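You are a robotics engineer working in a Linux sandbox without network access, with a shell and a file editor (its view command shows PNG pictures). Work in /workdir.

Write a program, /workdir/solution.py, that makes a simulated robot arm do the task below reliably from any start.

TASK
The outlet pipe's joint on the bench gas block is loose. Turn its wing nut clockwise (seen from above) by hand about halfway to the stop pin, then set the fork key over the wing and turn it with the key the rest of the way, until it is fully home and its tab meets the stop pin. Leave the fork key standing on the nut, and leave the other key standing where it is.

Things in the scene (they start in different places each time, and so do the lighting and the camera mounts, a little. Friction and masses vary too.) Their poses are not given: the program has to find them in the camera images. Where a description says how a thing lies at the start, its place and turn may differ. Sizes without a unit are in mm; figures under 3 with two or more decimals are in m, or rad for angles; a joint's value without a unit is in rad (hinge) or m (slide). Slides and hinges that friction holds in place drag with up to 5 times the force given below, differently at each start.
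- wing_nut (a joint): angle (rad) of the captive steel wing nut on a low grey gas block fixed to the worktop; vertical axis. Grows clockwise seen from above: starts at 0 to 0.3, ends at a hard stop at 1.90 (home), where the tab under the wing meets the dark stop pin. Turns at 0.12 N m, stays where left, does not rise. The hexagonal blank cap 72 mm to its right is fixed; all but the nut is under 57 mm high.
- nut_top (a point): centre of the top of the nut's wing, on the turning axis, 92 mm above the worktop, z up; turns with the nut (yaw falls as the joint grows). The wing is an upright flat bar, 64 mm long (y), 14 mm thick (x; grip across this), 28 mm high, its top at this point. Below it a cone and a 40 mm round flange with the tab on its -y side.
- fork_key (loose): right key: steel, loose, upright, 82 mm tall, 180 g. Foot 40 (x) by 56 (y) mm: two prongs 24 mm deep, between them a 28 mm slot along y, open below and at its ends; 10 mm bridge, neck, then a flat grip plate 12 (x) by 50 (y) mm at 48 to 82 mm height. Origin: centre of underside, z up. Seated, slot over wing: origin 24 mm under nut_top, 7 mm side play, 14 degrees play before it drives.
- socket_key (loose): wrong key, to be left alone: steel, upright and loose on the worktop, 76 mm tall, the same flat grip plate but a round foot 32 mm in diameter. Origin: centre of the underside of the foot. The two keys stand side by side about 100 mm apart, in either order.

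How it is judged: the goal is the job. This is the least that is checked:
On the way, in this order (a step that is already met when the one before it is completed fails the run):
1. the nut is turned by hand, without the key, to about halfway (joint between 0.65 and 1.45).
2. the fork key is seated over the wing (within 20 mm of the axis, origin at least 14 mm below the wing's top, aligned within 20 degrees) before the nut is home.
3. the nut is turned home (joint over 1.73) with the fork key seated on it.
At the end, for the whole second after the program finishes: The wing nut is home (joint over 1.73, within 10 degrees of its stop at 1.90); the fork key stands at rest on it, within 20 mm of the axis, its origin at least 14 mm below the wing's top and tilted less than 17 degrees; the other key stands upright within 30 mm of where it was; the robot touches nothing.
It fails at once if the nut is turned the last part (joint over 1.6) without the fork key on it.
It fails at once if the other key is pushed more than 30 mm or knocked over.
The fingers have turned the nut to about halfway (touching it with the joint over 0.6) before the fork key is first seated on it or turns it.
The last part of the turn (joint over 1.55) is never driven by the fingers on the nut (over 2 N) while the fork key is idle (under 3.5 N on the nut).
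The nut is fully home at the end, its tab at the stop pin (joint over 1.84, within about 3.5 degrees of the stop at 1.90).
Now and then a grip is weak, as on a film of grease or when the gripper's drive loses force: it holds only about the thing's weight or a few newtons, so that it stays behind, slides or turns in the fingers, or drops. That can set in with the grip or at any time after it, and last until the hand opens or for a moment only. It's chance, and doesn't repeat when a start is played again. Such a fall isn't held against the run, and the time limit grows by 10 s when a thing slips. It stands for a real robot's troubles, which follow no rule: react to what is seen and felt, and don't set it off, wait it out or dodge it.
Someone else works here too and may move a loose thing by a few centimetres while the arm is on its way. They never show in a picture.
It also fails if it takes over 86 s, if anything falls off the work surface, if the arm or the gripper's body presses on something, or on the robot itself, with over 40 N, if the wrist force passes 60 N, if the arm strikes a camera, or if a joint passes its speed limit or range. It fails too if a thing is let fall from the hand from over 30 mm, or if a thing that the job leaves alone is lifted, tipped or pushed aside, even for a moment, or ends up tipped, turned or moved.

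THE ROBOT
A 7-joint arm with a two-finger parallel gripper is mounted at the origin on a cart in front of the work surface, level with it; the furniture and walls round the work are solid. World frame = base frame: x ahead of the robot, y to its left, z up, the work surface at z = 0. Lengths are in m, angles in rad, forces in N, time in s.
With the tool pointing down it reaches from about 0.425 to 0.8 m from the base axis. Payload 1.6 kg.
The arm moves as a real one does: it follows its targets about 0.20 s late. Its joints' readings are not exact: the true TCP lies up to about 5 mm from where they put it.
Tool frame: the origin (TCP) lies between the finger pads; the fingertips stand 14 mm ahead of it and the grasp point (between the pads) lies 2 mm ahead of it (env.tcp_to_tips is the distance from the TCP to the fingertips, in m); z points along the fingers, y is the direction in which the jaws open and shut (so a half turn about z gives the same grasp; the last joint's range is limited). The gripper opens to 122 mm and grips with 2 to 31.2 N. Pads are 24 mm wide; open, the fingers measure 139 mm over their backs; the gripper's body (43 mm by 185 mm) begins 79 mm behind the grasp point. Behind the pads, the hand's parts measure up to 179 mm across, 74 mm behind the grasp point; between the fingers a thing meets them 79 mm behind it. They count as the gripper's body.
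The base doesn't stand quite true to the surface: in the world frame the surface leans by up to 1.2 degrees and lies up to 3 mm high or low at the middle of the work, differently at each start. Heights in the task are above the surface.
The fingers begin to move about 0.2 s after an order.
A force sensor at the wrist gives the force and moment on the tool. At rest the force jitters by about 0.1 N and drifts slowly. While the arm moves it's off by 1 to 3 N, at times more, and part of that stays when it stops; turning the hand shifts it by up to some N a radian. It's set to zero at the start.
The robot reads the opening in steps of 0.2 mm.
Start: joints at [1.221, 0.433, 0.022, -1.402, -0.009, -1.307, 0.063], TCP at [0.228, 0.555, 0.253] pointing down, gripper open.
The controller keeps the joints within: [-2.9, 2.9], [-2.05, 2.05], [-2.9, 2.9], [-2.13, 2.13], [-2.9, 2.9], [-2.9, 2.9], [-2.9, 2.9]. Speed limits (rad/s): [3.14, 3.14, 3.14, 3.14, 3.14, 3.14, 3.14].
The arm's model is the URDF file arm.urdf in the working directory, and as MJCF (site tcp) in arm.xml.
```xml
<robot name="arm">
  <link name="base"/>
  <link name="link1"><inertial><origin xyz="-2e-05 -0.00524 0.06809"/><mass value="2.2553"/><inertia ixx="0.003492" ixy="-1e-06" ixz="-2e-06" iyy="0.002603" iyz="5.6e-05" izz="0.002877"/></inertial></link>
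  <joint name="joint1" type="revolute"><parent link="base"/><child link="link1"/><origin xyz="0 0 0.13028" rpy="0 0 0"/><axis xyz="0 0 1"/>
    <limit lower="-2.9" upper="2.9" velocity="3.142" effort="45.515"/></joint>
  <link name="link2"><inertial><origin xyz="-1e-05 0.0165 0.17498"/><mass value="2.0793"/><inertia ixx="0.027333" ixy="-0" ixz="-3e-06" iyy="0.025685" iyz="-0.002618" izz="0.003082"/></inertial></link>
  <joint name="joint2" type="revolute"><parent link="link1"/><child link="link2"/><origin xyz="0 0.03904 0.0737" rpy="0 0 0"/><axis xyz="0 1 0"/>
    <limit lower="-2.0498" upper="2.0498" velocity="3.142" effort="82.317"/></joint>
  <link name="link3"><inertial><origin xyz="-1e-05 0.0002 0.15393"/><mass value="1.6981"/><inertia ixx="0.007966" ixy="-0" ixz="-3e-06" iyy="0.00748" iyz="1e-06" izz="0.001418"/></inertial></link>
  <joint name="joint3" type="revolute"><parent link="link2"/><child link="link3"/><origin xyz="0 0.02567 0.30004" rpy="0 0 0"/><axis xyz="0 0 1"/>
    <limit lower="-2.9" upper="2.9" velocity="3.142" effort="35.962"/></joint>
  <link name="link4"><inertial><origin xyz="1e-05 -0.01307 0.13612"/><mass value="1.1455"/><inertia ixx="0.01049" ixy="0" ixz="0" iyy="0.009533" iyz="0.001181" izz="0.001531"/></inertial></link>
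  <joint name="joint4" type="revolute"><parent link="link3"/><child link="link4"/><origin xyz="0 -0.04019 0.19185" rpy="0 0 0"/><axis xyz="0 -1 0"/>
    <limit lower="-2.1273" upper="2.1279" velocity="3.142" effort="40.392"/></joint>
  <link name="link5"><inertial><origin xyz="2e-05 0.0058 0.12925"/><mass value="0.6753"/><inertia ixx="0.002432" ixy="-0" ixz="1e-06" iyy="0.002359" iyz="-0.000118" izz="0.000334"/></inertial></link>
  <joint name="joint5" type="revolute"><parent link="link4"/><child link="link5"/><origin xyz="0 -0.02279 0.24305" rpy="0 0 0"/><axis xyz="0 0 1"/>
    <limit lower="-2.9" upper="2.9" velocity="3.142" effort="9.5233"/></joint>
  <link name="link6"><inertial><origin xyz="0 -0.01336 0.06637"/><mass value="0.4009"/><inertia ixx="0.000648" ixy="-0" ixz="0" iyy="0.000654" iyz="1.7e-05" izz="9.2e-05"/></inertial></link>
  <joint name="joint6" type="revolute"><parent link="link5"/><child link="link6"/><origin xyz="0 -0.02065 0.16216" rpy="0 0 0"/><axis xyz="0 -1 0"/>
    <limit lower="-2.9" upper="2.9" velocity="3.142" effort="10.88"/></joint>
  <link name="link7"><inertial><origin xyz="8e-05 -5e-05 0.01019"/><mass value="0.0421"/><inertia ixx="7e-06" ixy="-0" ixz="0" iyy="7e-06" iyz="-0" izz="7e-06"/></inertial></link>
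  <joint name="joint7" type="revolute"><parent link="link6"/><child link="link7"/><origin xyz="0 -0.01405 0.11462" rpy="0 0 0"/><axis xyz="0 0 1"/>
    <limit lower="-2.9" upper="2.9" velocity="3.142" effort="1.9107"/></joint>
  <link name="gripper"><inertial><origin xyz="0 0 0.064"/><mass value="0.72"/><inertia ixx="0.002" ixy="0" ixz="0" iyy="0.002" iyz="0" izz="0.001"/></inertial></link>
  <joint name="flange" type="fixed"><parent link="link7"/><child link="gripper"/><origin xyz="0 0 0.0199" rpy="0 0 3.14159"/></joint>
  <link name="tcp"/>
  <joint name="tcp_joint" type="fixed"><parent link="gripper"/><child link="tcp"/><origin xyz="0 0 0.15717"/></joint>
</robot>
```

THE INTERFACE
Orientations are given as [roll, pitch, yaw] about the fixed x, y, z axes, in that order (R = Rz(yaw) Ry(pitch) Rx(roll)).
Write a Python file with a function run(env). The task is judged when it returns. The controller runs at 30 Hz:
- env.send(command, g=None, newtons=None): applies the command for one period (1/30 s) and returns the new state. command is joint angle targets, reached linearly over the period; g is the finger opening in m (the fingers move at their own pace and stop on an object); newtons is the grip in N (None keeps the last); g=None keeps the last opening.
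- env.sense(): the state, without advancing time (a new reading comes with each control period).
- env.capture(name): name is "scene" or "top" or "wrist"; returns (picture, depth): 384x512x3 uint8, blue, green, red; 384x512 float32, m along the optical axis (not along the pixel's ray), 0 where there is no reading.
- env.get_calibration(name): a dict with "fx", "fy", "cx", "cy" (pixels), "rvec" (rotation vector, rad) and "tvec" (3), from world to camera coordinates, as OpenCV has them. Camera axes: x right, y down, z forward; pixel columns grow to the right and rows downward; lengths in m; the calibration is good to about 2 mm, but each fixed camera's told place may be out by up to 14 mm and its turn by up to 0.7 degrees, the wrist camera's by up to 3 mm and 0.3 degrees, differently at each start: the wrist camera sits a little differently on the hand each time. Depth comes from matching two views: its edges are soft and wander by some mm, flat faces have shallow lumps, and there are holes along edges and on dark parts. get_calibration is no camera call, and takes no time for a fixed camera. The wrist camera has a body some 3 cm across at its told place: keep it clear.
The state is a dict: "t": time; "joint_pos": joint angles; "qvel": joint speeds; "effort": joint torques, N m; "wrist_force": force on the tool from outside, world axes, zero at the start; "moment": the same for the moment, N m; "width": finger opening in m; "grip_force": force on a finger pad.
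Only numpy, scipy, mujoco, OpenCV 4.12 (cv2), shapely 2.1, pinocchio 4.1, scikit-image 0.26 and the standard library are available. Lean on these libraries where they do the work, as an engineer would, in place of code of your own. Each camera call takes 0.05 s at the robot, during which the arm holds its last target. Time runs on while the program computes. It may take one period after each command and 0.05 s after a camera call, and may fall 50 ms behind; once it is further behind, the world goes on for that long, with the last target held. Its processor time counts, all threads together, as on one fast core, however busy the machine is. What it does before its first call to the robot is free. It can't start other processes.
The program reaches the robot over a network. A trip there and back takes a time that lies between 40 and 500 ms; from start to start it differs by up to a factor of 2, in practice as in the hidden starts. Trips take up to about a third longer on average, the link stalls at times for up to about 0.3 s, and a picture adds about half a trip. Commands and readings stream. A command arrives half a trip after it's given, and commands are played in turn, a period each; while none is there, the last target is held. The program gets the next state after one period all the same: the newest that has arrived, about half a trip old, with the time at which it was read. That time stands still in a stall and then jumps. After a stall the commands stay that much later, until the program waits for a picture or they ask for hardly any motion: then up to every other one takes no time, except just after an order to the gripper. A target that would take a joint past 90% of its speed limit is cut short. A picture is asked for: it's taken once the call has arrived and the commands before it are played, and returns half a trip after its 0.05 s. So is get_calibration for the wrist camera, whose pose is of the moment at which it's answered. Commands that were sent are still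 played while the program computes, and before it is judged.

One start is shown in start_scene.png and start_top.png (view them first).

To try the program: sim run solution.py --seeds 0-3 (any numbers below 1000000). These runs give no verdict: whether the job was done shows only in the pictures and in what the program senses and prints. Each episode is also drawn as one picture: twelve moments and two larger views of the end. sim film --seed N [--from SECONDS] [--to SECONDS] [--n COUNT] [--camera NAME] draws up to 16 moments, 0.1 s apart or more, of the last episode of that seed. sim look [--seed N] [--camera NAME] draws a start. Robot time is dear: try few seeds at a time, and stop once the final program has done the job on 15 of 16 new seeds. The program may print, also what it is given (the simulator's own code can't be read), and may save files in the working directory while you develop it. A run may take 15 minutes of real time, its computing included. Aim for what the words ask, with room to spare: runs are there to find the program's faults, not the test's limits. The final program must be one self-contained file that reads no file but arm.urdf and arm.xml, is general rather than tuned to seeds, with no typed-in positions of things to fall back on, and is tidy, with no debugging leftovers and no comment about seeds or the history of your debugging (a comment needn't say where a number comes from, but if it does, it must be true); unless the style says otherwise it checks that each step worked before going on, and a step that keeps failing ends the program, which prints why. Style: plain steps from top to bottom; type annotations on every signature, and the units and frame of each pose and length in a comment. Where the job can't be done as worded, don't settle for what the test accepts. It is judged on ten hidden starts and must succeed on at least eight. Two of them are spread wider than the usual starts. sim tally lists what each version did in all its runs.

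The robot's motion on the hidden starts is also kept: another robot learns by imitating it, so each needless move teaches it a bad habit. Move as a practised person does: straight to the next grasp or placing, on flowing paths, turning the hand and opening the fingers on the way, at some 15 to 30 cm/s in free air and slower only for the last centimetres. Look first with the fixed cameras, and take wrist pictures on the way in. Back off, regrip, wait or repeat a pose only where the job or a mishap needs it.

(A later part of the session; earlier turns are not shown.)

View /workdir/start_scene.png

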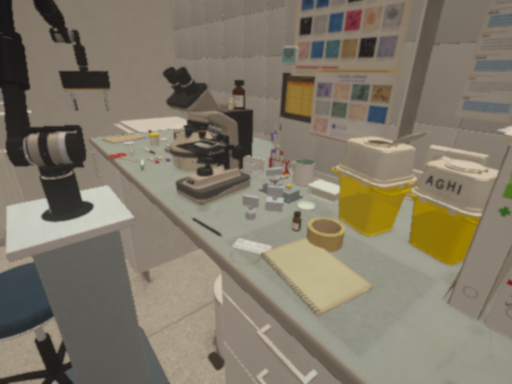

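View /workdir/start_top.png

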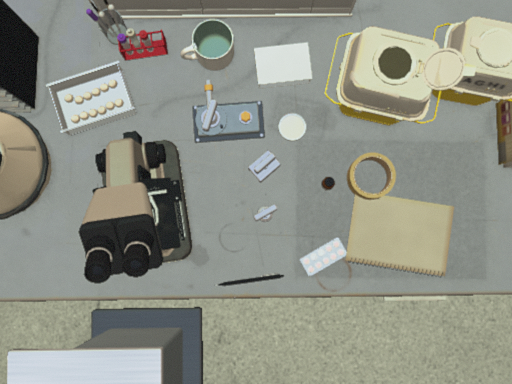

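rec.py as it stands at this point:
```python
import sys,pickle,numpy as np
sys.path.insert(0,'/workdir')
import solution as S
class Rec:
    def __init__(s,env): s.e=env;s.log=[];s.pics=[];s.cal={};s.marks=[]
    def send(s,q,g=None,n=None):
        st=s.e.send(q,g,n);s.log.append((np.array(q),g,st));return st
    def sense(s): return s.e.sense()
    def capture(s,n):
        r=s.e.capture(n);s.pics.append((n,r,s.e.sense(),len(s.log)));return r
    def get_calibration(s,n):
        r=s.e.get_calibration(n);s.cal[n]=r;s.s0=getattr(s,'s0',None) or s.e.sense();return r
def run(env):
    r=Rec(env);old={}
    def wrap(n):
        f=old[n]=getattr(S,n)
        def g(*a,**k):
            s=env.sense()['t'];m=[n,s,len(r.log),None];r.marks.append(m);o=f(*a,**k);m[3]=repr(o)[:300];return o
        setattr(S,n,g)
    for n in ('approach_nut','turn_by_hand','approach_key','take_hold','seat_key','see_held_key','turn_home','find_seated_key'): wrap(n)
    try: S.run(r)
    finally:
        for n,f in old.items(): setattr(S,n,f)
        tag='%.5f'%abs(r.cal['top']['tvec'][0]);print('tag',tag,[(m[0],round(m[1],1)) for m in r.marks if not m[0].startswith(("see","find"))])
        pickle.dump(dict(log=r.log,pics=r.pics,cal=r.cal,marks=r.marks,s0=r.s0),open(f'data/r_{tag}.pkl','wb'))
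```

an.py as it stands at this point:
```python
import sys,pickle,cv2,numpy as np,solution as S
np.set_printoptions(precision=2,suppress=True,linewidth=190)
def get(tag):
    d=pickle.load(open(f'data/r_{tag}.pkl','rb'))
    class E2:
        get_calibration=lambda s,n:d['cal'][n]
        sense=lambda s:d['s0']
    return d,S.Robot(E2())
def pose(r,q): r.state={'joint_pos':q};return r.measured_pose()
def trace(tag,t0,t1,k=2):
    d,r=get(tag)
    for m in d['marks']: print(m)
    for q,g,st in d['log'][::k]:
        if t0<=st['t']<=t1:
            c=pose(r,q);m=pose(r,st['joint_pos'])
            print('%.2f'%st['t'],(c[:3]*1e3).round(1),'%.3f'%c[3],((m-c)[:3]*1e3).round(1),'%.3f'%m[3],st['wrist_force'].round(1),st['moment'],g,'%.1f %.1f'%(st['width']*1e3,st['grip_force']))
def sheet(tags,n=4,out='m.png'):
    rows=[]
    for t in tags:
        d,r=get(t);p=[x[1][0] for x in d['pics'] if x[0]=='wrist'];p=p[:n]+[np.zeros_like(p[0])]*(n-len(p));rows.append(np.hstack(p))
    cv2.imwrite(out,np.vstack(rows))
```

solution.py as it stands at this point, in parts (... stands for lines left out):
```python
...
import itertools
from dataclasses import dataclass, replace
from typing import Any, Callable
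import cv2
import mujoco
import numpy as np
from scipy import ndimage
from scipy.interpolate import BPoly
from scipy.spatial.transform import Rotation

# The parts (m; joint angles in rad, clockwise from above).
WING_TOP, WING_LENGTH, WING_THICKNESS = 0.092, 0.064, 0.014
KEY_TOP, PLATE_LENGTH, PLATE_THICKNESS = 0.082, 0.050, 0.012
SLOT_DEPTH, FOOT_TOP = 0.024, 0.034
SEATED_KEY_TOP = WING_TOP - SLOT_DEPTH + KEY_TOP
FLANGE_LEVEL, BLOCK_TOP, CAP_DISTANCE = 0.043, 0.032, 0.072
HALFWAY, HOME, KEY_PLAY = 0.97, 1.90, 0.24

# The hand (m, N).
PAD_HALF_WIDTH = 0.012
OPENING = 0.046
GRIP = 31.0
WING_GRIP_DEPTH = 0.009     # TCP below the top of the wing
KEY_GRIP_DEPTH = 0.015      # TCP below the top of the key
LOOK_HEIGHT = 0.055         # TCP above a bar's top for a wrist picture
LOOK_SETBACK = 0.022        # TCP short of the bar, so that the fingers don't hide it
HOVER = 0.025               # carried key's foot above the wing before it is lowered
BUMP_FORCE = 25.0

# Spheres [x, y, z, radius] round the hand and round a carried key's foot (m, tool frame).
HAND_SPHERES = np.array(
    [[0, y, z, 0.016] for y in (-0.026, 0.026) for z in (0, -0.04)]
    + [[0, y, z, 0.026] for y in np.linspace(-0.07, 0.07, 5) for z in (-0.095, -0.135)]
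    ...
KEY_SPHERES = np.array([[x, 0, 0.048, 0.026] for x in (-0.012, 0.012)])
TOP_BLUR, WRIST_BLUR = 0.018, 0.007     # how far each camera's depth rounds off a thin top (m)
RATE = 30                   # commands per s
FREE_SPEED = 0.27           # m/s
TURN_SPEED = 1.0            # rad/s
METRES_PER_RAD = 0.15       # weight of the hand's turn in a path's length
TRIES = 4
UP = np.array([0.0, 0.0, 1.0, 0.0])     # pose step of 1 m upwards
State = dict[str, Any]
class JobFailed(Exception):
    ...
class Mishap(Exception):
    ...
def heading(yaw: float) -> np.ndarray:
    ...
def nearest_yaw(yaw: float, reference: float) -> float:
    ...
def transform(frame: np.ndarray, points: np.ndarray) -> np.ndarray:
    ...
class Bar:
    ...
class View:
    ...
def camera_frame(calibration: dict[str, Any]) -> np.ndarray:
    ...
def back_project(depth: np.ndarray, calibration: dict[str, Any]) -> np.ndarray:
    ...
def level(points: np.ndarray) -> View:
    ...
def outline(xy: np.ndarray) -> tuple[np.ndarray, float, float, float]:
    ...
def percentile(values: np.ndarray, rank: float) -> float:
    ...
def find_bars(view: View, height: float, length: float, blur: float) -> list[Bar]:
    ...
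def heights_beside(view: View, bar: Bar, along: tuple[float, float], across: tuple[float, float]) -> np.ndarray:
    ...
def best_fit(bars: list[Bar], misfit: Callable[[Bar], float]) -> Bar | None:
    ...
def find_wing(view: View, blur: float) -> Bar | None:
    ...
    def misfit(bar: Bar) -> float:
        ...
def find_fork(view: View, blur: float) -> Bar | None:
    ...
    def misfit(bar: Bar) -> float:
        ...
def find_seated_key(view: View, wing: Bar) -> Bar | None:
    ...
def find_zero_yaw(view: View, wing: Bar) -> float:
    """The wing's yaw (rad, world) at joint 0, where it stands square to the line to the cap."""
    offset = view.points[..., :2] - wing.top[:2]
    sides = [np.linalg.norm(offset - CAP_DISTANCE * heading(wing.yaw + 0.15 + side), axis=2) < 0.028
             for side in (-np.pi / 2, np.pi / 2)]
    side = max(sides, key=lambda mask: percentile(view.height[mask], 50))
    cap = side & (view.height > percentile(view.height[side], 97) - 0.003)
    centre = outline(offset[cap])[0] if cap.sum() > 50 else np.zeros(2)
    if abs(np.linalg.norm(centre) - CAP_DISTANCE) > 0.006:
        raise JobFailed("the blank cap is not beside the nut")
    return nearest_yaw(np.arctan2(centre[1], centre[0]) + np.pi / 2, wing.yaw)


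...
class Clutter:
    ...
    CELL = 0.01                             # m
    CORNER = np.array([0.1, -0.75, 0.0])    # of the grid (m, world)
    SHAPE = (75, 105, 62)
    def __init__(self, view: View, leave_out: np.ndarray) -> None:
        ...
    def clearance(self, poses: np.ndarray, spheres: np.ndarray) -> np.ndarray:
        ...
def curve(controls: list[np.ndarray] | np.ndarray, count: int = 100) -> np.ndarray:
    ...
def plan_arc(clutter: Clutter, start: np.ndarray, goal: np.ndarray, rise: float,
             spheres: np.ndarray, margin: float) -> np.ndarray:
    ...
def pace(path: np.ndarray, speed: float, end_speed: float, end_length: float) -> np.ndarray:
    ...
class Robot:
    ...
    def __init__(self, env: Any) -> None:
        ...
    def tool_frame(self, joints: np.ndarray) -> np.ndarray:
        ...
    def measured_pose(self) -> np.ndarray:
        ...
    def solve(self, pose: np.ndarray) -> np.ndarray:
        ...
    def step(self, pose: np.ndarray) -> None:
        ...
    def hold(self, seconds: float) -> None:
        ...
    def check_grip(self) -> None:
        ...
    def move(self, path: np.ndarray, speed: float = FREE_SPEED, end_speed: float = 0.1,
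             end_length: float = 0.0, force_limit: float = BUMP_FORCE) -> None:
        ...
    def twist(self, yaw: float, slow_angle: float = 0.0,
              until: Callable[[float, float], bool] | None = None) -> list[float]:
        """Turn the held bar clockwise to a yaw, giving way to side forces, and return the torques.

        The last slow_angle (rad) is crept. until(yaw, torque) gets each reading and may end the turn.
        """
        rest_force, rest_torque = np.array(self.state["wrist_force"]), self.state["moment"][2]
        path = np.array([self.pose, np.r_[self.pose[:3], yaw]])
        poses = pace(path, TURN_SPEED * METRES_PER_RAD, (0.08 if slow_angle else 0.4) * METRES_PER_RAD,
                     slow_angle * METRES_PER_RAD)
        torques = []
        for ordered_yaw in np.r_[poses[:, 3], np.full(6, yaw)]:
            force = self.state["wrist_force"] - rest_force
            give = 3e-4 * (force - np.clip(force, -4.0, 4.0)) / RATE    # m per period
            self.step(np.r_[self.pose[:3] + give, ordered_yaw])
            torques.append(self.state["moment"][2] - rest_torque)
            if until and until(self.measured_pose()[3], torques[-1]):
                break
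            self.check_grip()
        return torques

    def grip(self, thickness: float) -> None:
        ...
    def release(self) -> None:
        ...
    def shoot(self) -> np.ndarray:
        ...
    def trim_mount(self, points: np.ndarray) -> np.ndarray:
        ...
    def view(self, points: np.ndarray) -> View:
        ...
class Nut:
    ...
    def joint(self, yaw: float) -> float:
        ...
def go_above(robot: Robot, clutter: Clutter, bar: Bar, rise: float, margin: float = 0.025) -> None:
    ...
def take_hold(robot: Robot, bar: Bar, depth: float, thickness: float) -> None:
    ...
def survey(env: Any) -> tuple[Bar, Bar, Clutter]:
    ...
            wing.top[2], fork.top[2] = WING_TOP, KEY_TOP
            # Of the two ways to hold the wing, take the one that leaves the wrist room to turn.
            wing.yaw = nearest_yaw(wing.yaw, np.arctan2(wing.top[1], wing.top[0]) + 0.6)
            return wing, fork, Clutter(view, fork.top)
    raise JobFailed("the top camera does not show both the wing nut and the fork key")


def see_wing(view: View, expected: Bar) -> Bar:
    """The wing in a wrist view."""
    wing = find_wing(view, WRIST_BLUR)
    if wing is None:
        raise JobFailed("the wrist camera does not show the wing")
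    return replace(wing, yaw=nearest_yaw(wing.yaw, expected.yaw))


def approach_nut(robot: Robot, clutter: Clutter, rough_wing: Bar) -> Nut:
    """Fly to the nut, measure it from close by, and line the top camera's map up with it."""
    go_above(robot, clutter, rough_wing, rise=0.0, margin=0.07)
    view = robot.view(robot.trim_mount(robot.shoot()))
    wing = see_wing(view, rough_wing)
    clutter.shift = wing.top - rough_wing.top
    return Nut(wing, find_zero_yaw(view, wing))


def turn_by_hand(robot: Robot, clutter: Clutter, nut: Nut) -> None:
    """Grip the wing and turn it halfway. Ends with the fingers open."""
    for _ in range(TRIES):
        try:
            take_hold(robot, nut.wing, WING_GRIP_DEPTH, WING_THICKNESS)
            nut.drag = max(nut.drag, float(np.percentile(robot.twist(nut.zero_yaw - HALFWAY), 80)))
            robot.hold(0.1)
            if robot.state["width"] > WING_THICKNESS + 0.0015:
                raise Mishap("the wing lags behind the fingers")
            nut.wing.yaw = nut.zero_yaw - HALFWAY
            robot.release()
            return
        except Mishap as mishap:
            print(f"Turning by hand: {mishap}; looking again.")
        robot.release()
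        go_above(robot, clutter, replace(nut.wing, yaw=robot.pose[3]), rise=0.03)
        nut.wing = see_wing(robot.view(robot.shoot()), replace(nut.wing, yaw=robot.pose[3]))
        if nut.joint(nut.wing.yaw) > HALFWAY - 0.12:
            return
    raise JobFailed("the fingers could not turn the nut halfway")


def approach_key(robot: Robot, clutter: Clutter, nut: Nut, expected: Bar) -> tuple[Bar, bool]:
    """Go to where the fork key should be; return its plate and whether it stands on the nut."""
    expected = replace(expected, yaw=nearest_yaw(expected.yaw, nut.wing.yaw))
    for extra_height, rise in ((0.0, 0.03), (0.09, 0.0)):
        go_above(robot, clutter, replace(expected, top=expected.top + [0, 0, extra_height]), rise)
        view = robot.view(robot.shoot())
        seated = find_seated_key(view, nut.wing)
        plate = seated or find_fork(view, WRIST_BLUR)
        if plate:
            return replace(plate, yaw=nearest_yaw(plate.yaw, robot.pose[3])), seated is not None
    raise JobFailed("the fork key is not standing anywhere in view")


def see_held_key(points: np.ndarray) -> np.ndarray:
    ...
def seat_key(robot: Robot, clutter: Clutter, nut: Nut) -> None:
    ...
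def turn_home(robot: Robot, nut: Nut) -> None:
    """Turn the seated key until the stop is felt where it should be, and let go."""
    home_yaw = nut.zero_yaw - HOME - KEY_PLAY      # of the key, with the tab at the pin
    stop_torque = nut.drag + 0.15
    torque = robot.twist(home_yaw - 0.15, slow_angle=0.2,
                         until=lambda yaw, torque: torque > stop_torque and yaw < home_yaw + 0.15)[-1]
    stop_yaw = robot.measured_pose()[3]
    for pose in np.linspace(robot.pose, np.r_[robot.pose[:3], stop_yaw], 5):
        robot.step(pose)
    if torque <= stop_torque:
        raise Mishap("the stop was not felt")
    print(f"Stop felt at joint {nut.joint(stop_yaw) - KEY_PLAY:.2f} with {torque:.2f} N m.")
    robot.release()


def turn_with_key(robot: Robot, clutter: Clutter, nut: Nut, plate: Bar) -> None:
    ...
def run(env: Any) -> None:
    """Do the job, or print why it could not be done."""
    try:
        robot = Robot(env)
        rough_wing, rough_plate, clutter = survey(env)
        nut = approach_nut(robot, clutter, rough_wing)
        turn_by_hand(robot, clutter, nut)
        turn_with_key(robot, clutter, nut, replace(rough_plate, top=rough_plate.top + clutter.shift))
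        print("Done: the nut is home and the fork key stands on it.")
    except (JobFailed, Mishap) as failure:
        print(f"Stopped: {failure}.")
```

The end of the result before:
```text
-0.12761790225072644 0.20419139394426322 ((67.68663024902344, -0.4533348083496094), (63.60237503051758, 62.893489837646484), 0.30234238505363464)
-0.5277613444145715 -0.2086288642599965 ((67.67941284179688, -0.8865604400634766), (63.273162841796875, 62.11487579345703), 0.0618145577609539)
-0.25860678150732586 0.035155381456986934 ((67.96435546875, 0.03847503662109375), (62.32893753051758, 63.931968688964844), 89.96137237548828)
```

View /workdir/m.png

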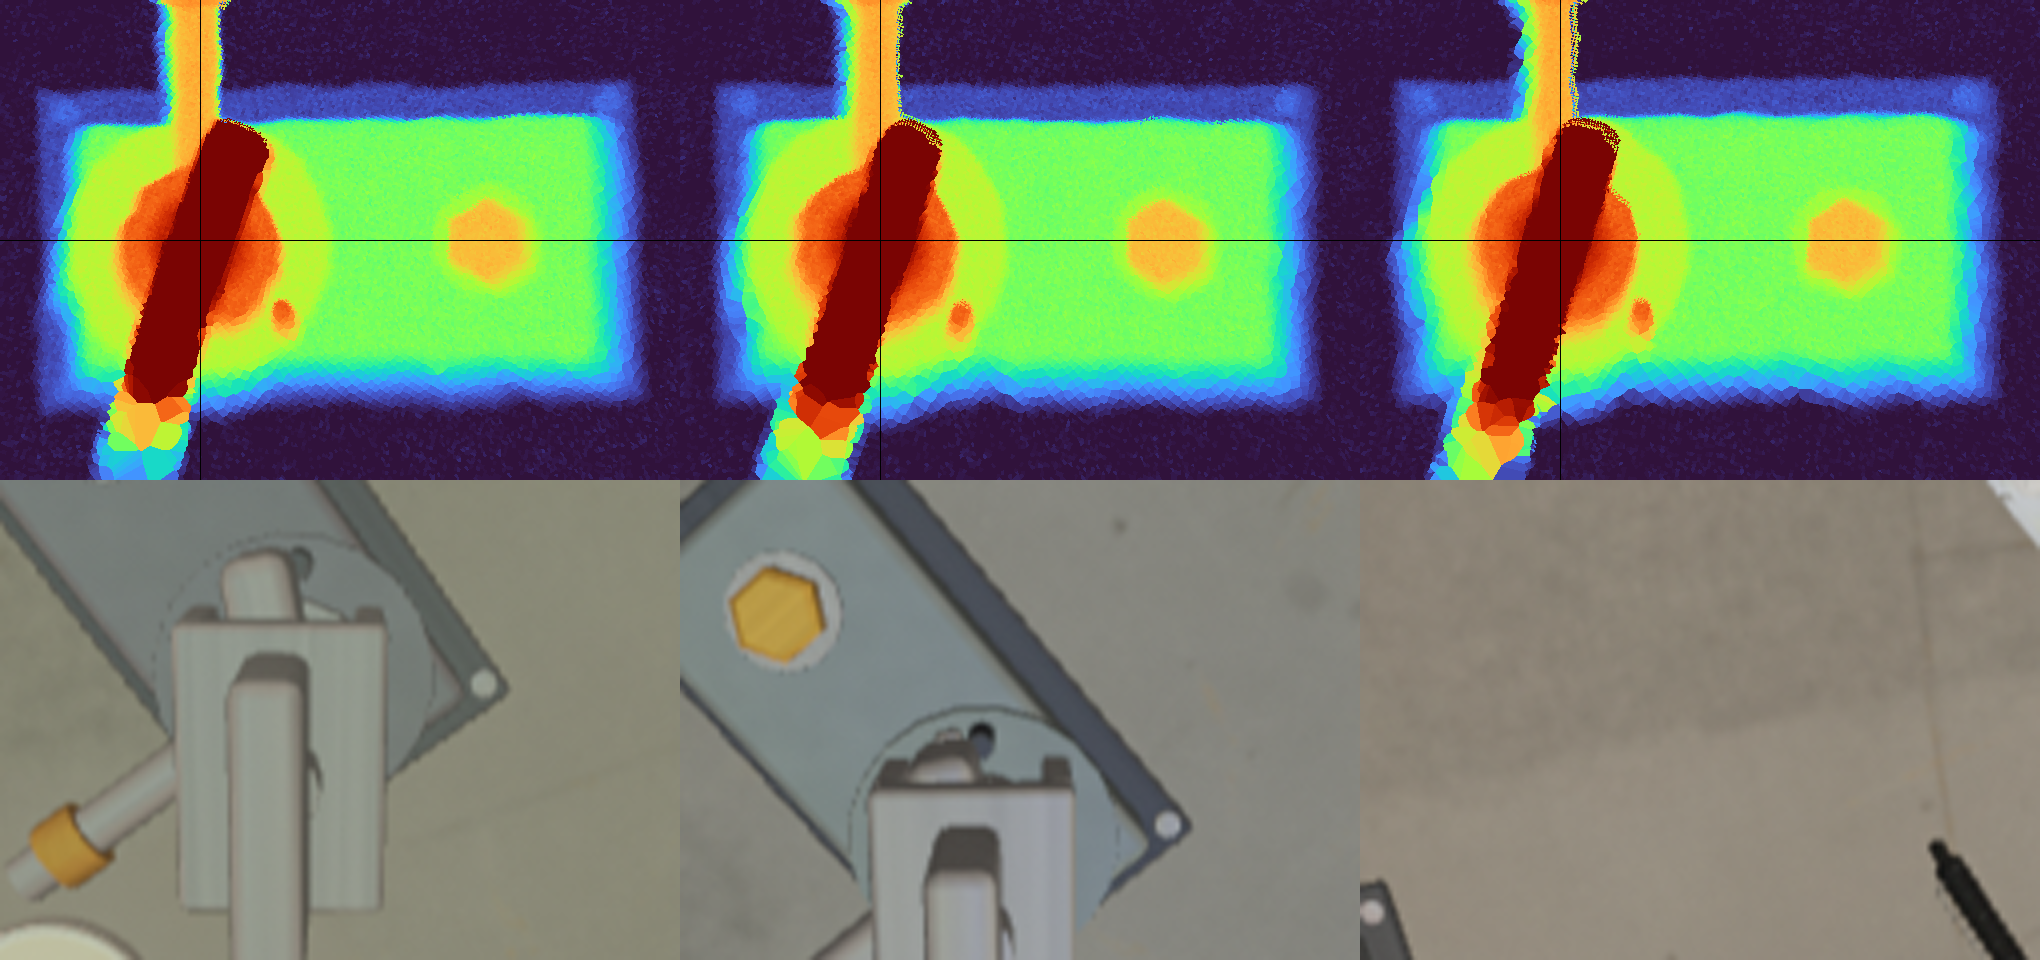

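```bash
cd /workdir; python - <<'E'
s=open('solution.py').read()
def rep(a,b):
    global s
    assert s.count(a)==1,a
    s=s.replace(a,b)
rep("HALFWAY, HOME, KEY_PLAY = 0.97, 1.90, 0.24\n","HALFWAY, HOME, KEY_PLAY = 1.0, 1.90, 0.24\nCAP_JOINT = 1.425           # joint angle at which the wing points at the blank cap\n")
rep('''at joint 0, where it stands square to the line to the cap."""''','''at joint 0, from where the blank cap is seen."""''')
rep("heading(wing.yaw + 0.15 + side)","heading(wing.yaw + 0.15 - CAP_JOINT + side)")
rep("for side in (-np.pi / 2, np.pi / 2)]","for side in (0.0, np.pi)]")
rep("centre[0]) + np.pi / 2, wing.yaw)","centre[0]) + CAP_JOINT, wing.yaw)")
rep("HOVER = 0.025 ","HOVER = 0.020 ")
rep("RATE = 30 ","END_BIAS = 0.0013           # a bar's centre seems this much nearer the wrist camera than it is (m)\nRATE = 30 ")
rep('''def see_wing(view: View, expected: Bar) -> Bar:
    """The wing in a wrist view."""''','''def facing_camera(robot: Robot, bar: Bar) -> Bar:
    """A bar from a wrist picture, its yaw the one nearest the hand's and its centre corrected."""
    yaw = nearest_yaw(bar.yaw, robot.pose[3])
    return Bar(bar.top - np.r_[END_BIAS * heading(yaw), 0.0], yaw)


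def see_wing(robot: Robot, view: View) -> Bar:
    """The wing in a wrist view."""''')
rep("return replace(wing, yaw=nearest_yaw(wing.yaw, expected.yaw))","return facing_camera(robot, wing)")
rep("see_wing(view, rough_wing)","see_wing(robot, view)")
rep("see_wing(robot.view(robot.shoot()), replace(nut.wing, yaw=robot.pose[3]))","see_wing(robot, robot.view(robot.shoot()))")
rep("return replace(plate, yaw=nearest_yaw(plate.yaw, robot.pose[3])), seated","return facing_camera(robot, plate), seated")
rep('''    expected = replace(expected, yaw=nearest_yaw(expected.yaw, nut.wing.yaw))
''','')
rep('''        turn_with_key(robot, clutter, nut, replace(rough_plate, top=rough_plate.top + clutter.shift))''',
'''        turn_with_key(robot, clutter, nut,
                      Bar(rough_plate.top + clutter.shift, nearest_yaw(rough_plate.yaw, nut.wing.yaw)))''')
rep("slow_angle=0.2,","slow_angle=0.21,")
rep("(0.08 if slow_angle","(0.1 if slow_angle")
rep("np.r_[robot.pose[:3], stop_yaw], 5)","np.r_[robot.pose[:3], stop_yaw + 0.02], 5)")
rep('''        robot.release()
    raise JobFailed("the key could''','''        here = robot.measured_pose()
        on_nut = np.linalg.norm(here[:2] - nut.wing.top[:2]) < 0.03
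        plate = Bar(np.r_[here[:2], SEATED_KEY_TOP if on_nut else KEY_TOP], here[3])
        robot.release()
    raise JobFailed("the key could''')
open('solution.py','w').write(s)
E
sim run rec.py --seeds 3-10
```

```text
seed 3: ran (23.88 s, 0.17 s of it while the program computed)
  peaks (forces smoothed over 0.04 s; joint_speed as a share of its limit): {'wrist_N': 3.05, 'joint_speed': 0.65}; upsets: ['fork_key was moved 25 mm at 5.3 s']
  printed:
    Stop felt at joint 1.92 with 0.80 N m.
    Done: the nut is home and the fork key stands on it.
    tag 0.36181 [('approach_nut', 0.6), ('turn_by_hand', 6.2), ('take_hold', 6.2), ('approach_key', 9.9), ('take_hold', 12.0), ('seat_key', 14.0), ('turn_home', 18.0)]
seed 4: ran (25.14 s, 0.17 s of it while the program computed)
  peaks (forces smoothed over 0.04 s; joint_speed as a share of its limit): {'wrist_N': 6.11, 'joint_speed': 0.42}
  printed:
    Stop felt at joint 1.89 with 0.49 N m.
    Done: the nut is home and the fork key stands on it.
    tag 0.34655 [('approach_nut', 0.9), ('turn_by_hand', 6.5), ('take_hold', 6.5), ('approach_key', 10.3), ('take_hold', 12.7), ('seat_key', 14.8), ('turn_home', 19.1)]
seed 5: ran (28.21 s, 0.13 s of it while the program computed)
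  peaks (forces smoothed over 0.04 s; joint_speed as a share of its limit): {'wrist_N': 6.54, 'joint_speed': 0.43}
  printed:
    Turning with the key: the part slipped out of the fingers; looking again.
    Stop felt at joint 1.91 with 0.33 N m.
    Done: the nut is home and the fork key stands on it.
    tag 0.35145 [('approach_nut', 0.6), ('turn_by_hand', 6.2), ('take_hold', 6.2), ('approach_key', 9.8), ('take_hold', 11.8), ('seat_key', 13.8), ('approach_key', 14.9), ('take_hold', 16.6), ('seat_key', 18.6), ('turn_home', 22.5)]
seed 6: ran (24.69 s, 0.15 s of it while the program computed)
  peaks (forces smoothed over 0.04 s; joint_speed as a share of its limit): {'wrist_N': 7.19, 'joint_speed': 0.49}
  printed:
    Stop felt at joint 1.91 with 0.62 N m.
    Done: the nut is home and the fork key stands on it.
    tag 0.38481 [('approach_nut', 0.8), ('turn_by_hand', 6.0), ('take_hold', 6.0), ('approach_key', 9.7), ('take_hold', 12.1), ('seat_key', 14.2), ('turn_home', 18.5)]
seed 7: ran (25.19 s, 0.09 s of it while the program computed)
  peaks (forces smoothed over 0.04 s; joint_speed as a share of its limit): {'wrist_N': 9.23, 'joint_speed': 0.41}
  printed:
    Stop felt at joint 1.91 with 0.50 N m.
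    Done: the nut is home and the fork key stands on it.
    tag 0.38247 [('approach_nut', 0.8), ('turn_by_hand', 6.4), ('take_hold', 6.4), ('approach_key', 10.2), ('take_hold', 12.5), ('seat_key', 14.6), ('turn_home', 18.8)]
seed 8: ran (25.17 s, 0.2 s of it while the program computed)
  peaks (forces smoothed over 0.04 s; joint_speed as a share of its limit): {'wrist_N': 7.17, 'joint_speed': 0.41}; upsets: ['fork_key was moved 16 mm at 8.2 s']
  printed:
    Stop felt at joint 1.89 with 0.40 N m.
    Done: the nut is home and the fork key stands on it.
    tag 0.36435 [('approach_nut', 0.9), ('turn_by_hand', 6.8), ('take_hold', 6.8), ('approach_key', 10.8), ('take_hold', 13.0), ('seat_key', 15.1), ('turn_home', 19.2)]
seed 9: ran (24.34 s, 0.2 s of it while the program computed)
  peaks (forces smoothed over 0.04 s; joint_speed as a share of its limit): {'wrist_N': 4.41, 'joint_speed': 0.61}; upsets: ['fork_key was moved 22 mm at 6.2 s']
  printed:
    Stop felt at joint 1.89 with 0.77 N m.
    Done: the nut is home and the fork key stands on it.
    tag 0.34458 [('approach_nut', 0.7), ('turn_by_hand', 6.8), ('take_hold', 6.8), ('approach_key', 10.5), ('take_hold', 12.6), ('seat_key', 14.8), ('turn_home', 18.6)]
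seed 10: ran (25.36 s, 0.26 s of it while the program computed)
  peaks (forces smoothed over 0.04 s; joint_speed as a share of its limit): {'wrist_N': 5.69, 'joint_speed': 0.64}
  printed:
    Stop felt at joint 1.92 with 0.71 N m.
    Done: the nut is home and the fork key stands on it.
    tag 0.36393 [('approach_nut', 0.7), ('turn_by_hand', 6.2), ('take_hold', 6.2), ('approach_key', 9.9), ('take_hold', 12.7), ('seat_key', 14.8), ('turn_home', 19.4)]
seed 3 drawn, picture: /workdir/pics/film_22_3.png
seed 4 drawn, picture: /workdir/pics/film_22_4.png
seed 5 drawn, picture: /workdir/pics/film_22_5.png
seed 6 drawn, picture: /workdir/pics/film_22_6.png
seed 7 drawn, picture: /workdir/pics/film_22_7.png
seed 8 drawn, picture: /workdir/pics/film_22_8.png
seed 9 drawn, picture: /workdir/pics/film_22_9.png
seed 10 drawn, picture: /workdir/pics/film_22_10.png
8 run
```

```bash
cd /workdir; python -c "
from an import *
trace('0.35145',12.8,16,2);sheet(['0.35145','0.38481','0.38247'],5)"
```

View /workdir/m.png

View /workdir/pics/film_22_5.png

```text
['approach_nut', 0.6167, 0, 'Nut(wing=Bar(top=array([ 0.57662236, -0.34767805,  0.0910861 ]), yaw=np.float64(-0.5250378324441649)), zero_yaw=np.float64(-0.23432861374905478), drag=0.0)']
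['turn_by_hand', 6.25, 157, 'None']
['take_hold', 6.25, 157, 'None']
['approach_key', 9.8417, 265, '(Bar(top=array([ 0.46793859, -0.35073057,  0.08192955]), yaw=np.float64(-2.0809994148490594)), False)']
['find_seated_key', 11.7583, 311, 'None']
['take_hold', 11.7583, 311, 'None']
['seat_key', 13.7667, 371, None]
['approach_key', 14.8583, 404, '(Bar(top=array([ 0.4632936 , -0.34968314,  0.08025107]), yaw=np.float64(-2.0570649817788573)), False)']
['find_seated_key', 16.55, 443, 'None']
['take_hold', 16.55, 443, 'None']
['seat_key', 18.6417, 506, 'None']
['see_held_key', 20.7083, 556, 'array([ 0.00129289,  0.        , -0.01583928])']
['turn_home', 22.475, 609, 'None']
['find_seated_key', 26.7917, 727, 'Bar(top=array([ 0.57634196, -0.34758041,  0.15061554]), yaw=0.8432240294989994)']
12.83 [ 467.9 -350.7   70.1] -2.081 [ 0.6  0.5 22.4] -2.084 [ 1.  -1.4 -0.2] [-0.09 -0.02 -0.07] 0.046 46.0 0.0
12.89 [ 467.9 -350.7   68.1] -2.081 [ 0.5  0.4 20.6] -2.082 [ 0.6 -1.7 -0.3] [-0.09 -0.04 -0.07] 0.046 46.0 0.0
12.96 [ 467.9 -350.7   67.2] -2.081 [ 0.4  0.3 17.7] -2.082 [ 0.5 -2.2 -0.2] [-0.09 -0.04 -0.07] 0.046 46.0 0.0
13.03 [ 467.9 -350.7   66.9] -2.081 [ 0.4  0.2 14.3] -2.081 [-0.2 -1.3  0.1] [-0.08 -0.03 -0.07] 0.046 46.0 0.0
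13.09 [ 467.9 -350.7   66.9] -2.081 [ 0.3  0.2 10.8] -2.081 [ 0.6 -1.   0. ] [-0.08 -0.03 -0.07] 0.046 46.0 0.0
13.16 [ 467.9 -350.7   66.9] -2.081 [0.3 0.2 7.5] -2.081 [ 0.3 -1.  -0.7] [-0.1  -0.03 -0.07] 0.0 46.0 0.0
13.23 [ 467.9 -350.7   66.9] -2.081 [0.2 0.3 4.4] -2.081 [ 0.2 -1.3 -0.5] [-0.09 -0.04 -0.07] 0.0 46.0 0.0
13.30 [ 467.9 -350.7   66.9] -2.081 [0.1 0.3 2.5] -2.080 [ 0.4 -1.2 -0.2] [-0.1  -0.04 -0.07] 0.0 46.0 0.0
13.36 [ 467.9 -350.7   66.9] -2.081 [0.1 0.2 1.4] -2.080 [ 0.6 -1.4 -0.1] [-0.1  -0.04 -0.06] 0.0 46.0 0.0
13.42 [ 467.9 -350.7   66.9] -2.081 [0.1 0.2 0.8] -2.080 [ 0.5 -1.6  0.1] [-0.1  -0.03 -0.07] 0.0 46.0 0.0
13.50 [ 467.9 -350.7   66.9] -2.081 [0.2 0.1 0.4] -2.080 [ 0.5 -1.6  0. ] [-0.09 -0.03 -0.07] 0.0 46.0 0.0
13.56 [ 467.9 -350.7   66.9] -2.081 [0.2 0.1 0.3] -2.080 [ 0.5 -1.5  0.1] [-0.09 -0.02 -0.06] 0.0 43.8 0.0
13.63 [ 467.9 -350.7   66.9] -2.081 [0.2 0.1 0.2] -2.080 [ 0.4 -1.6 -0.2] [-0.09 -0.03 -0.07] 0.0 32.5 0.0
13.68 [ 467.9 -350.7   66.9] -2.081 [0.2 0.1 0.1] -2.080 [ 0.6 -1.6  0. ] [-0.1  -0.03 -0.06] 0.0 23.3 0.0
13.77 [ 467.9 -350.7   66.9] -2.081 [0.2 0.1 0.2] -2.080 [ 1.1 -1.4  2. ] [-0.04 -0.03 -0.07] 0.0 11.8 30.9
13.82 [ 467.9 -350.7   67. ] -2.081 [0.2 0.1 0.1] -2.080 [ 0.8 -1.4  1. ] [-0.03  0.03 -0.07] 0.0 11.8 30.9
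13.89 [ 467.9 -350.7   68.7] -2.081 [ 0.1  0.1 -1.6] -2.080 [ 0.5 -1.4  0.7] [-0.02  0.03 -0.07] 0.0 11.8 30.9
13.96 [ 468.  -350.7   74.8] -2.081 [ 0.1  0.1 -7.7] -2.080 [ 0.7 -1.3  1. ] [-0.02  0.03 -0.07] 0.0 12.0 13.1
14.03 [ 468.3 -350.7   86.6] -2.079 [ -0.2   0.1 -19.6] -2.080 [ 0.6 -1.5  0.6] [-0.05  0.04 -0.07] 0.0 12.0 5.6
14.09 [ 469.8 -350.7  102.4] -2.067 [ -1.7   0.1 -35.3] -2.080 [ 0.5 -1.6  0.6] [-0.04  0.02 -0.07] 0.0 12.0 5.3
14.16 [ 473.5 -350.6  118.4] -2.038 [ -5.4  -0.  -51.3] -2.080 [ 0.5 -1.4  0.6] [-0.05  0.01 -0.08] 0.0 12.0 5.3
14.23 [ 479.8 -350.4  132.6] -1.989 [-11.8  -0.2 -65.6] -2.080 [ 0.9 -1.5  0.2] [-0.11 -0.03 -0.07] 0.0 12.0 5.3
14.30 [ 488.1 -350.2  144.8] -1.924 [-20.2  -0.4 -77.7] -2.080 [ 1.8 -2.2 -0.6] [-0.21 -0.21 -0.05] 0.0 12.0 5.3
14.37 [ 497.5 -349.9  155.2] -1.851 [-32.4   1.4 -85.3] -2.080 [ 0.7 -1.6 -2.5] [-0.11 -0.08 -0.07] 0.0 12.0 5.3
14.43 [ 507.6 -349.6  164.2] -1.772 [-43.9   1.6 -85.8] -2.076 [ 1.7 -1.5 -1. ] [-0.11 -0.05 -0.08] 0.0 12.0 5.3
14.50 [ 518.1 -349.3  172. ] -1.690 [-53.    0.  -78.7] -2.060 [-0.3 -1.4 -0.5] [-0.06  0.07 -0.08] 0.0 11.8 5.3
14.56 [ 527.9 -349.   178.4] -1.614 [-59.3  -1.8 -72.7] -2.036 [ 0.8 -2.2  1.2] [-0.09 -0.02 -0.07] 0.0 4.1 0.0
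14.62 [ 534.3 -348.9  182.6] -1.564 [-61.   -3.1 -64.6] -2.001 [ 0.8 -1.6  0.7] [-0.1  -0.02 -0.07] 0.0 1.2 0.0
14.69 [ 537.  -348.8  184.3] -1.543 [-56.   -4.  -52.5] -1.941 [ 0.8 -1.7  1. ] [-0.11 -0.02 -0.07] 0.0 0.5 0.0
14.77 [ 537.  -348.8  184.3] -1.543 [-46.4  -4.  -39.9] -1.867 [ 0.9 -0.7 -0.7] [-0.1  -0.03 -0.07] 0.046 0.5 0.0
14.82 [ 537.  -348.8  184.3] -1.543 [-39.5  -3.7 -30.5] -1.812 [ 0.1 -2.6 -0.4] [-0.07 -0.01 -0.06] 0.046 0.5 0.0
14.89 [ 537.  -348.8  184.3] -1.543 [-27.   -3.6 -17.9] -1.728 [-0.1 -2.3  0.5] [-0.09 -0.04 -0.07] 0.046 0.5 0.0
14.97 [ 537.  -348.8  184.9] -1.543 [-14.8  -2.3 -10.8] -1.652 [ 2.6 -0.7  0.4] [-0.05 -0.12 -0.07] 0.046 0.5 0.0
15.03 [ 537.  -348.8  188.5] -1.543 [-9.6 -2.2 -9.7] -1.601 [1.3 0.1 0.3] [-0.06 -0.07 -0.07] 0.046 0.5 0.0
15.09 [ 536.5 -348.6  196.5] -1.547 [ -6.5  -2.8 -15.4] -1.575 [ 0.9 -0.5  0.1] [-0.1  -0.04 -0.06] 0.046 0.5 0.0
15.16 [ 534.4 -347.8  205.2] -1.564 [ -2.3  -3.  -22.6] -1.560 [ 0.8 -1.1  0.1] [-0.06 -0.05 -0.06] 0.046 0.5 0.0
15.23 [ 529.8 -346.1  207.8] -1.602 [  3.8  -4.3 -24.3] -1.551 [ 0.4 -1.5  0.1] [-0.08 -0.03 -0.07] 0.046 8.4 0.0
15.26 [ 523.3 -343.7  201.6] -1.655 [ 10.6  -6.6 -17.9] -1.549 [ 0.3 -1.2 -0.1] [-0.08 -0.05 -0.06] 0.046 12.7 0.0
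15.26 [ 516.5 -341.2  189.9] -1.711 [17.5 -9.2 -6.2] -1.549 [ 0.3 -1.2 -0.1] [-0.08 -0.05 -0.06] 0.046 12.7 0.0
15.43 [ 510.4 -338.9  177.5] -1.761 [ 25.  -10.3  10.5] -1.544 [ 1.4 -1.2 -0.2] [-0.08 -0.05 -0.08] 0.046 41.9 0.0
15.50 [ 505.1 -336.9  166.1] -1.805 [ 30.2 -11.9  24.9] -1.551 [ 0.8 -1.8 -0.8] [-0.1  -0.06 -0.07] 0.046 45.1 0.0
15.55 [ 500.6 -335.2  156. ] -1.842 [ 34.3 -13.2  37.7] -1.555 [ 0.5 -1.1 -0.7] [-0.08 -0.04 -0.07] 0.046 45.7 0.0
15.63 [ 496.9 -333.9  147.6] -1.872 [ 37.1 -13.8  50.8] -1.569 [ 0.5 -1.8 -1. ] [-0.09 -0.05 -0.07] 0.046 46.0 0.0
15.68 [ 494.3 -332.9  141.6] -1.893 [ 38.7 -14.3  60.1] -1.586 [ 1.1 -2.   0. ] [-0.08 -0.06 -0.06] 0.046 46.0 0.0
15.76 [ 492.9 -332.4  138.3] -1.905 [ 37.9 -13.6  63.9] -1.625 [ 1.  -1.3  0.4] [-0.12 -0.09 -0.07] 0.046 46.0 0.0
15.83 [ 492.4 -332.2  137.2] -1.909 [ 32.8 -10.2  57.4] -1.673 [ 2.1 -2.4  0.5] [-0.06 -0.07 -0.06] 0.046 46.0 0.0
15.89 [ 492.4 -332.2  137. ] -1.909 [27.9 -8.  49.1] -1.712 [ 0.6 -2.2  0.1] [-0.07 -0.06 -0.07] 0.046 46.0 0.0
15.96 [ 492.4 -332.2  137. ] -1.909 [22.  -5.7 38.8] -1.756 [-0.2 -1.5 -0.8] [-0.09 -0.07 -0.07] 0.046 46.0 0.0
```

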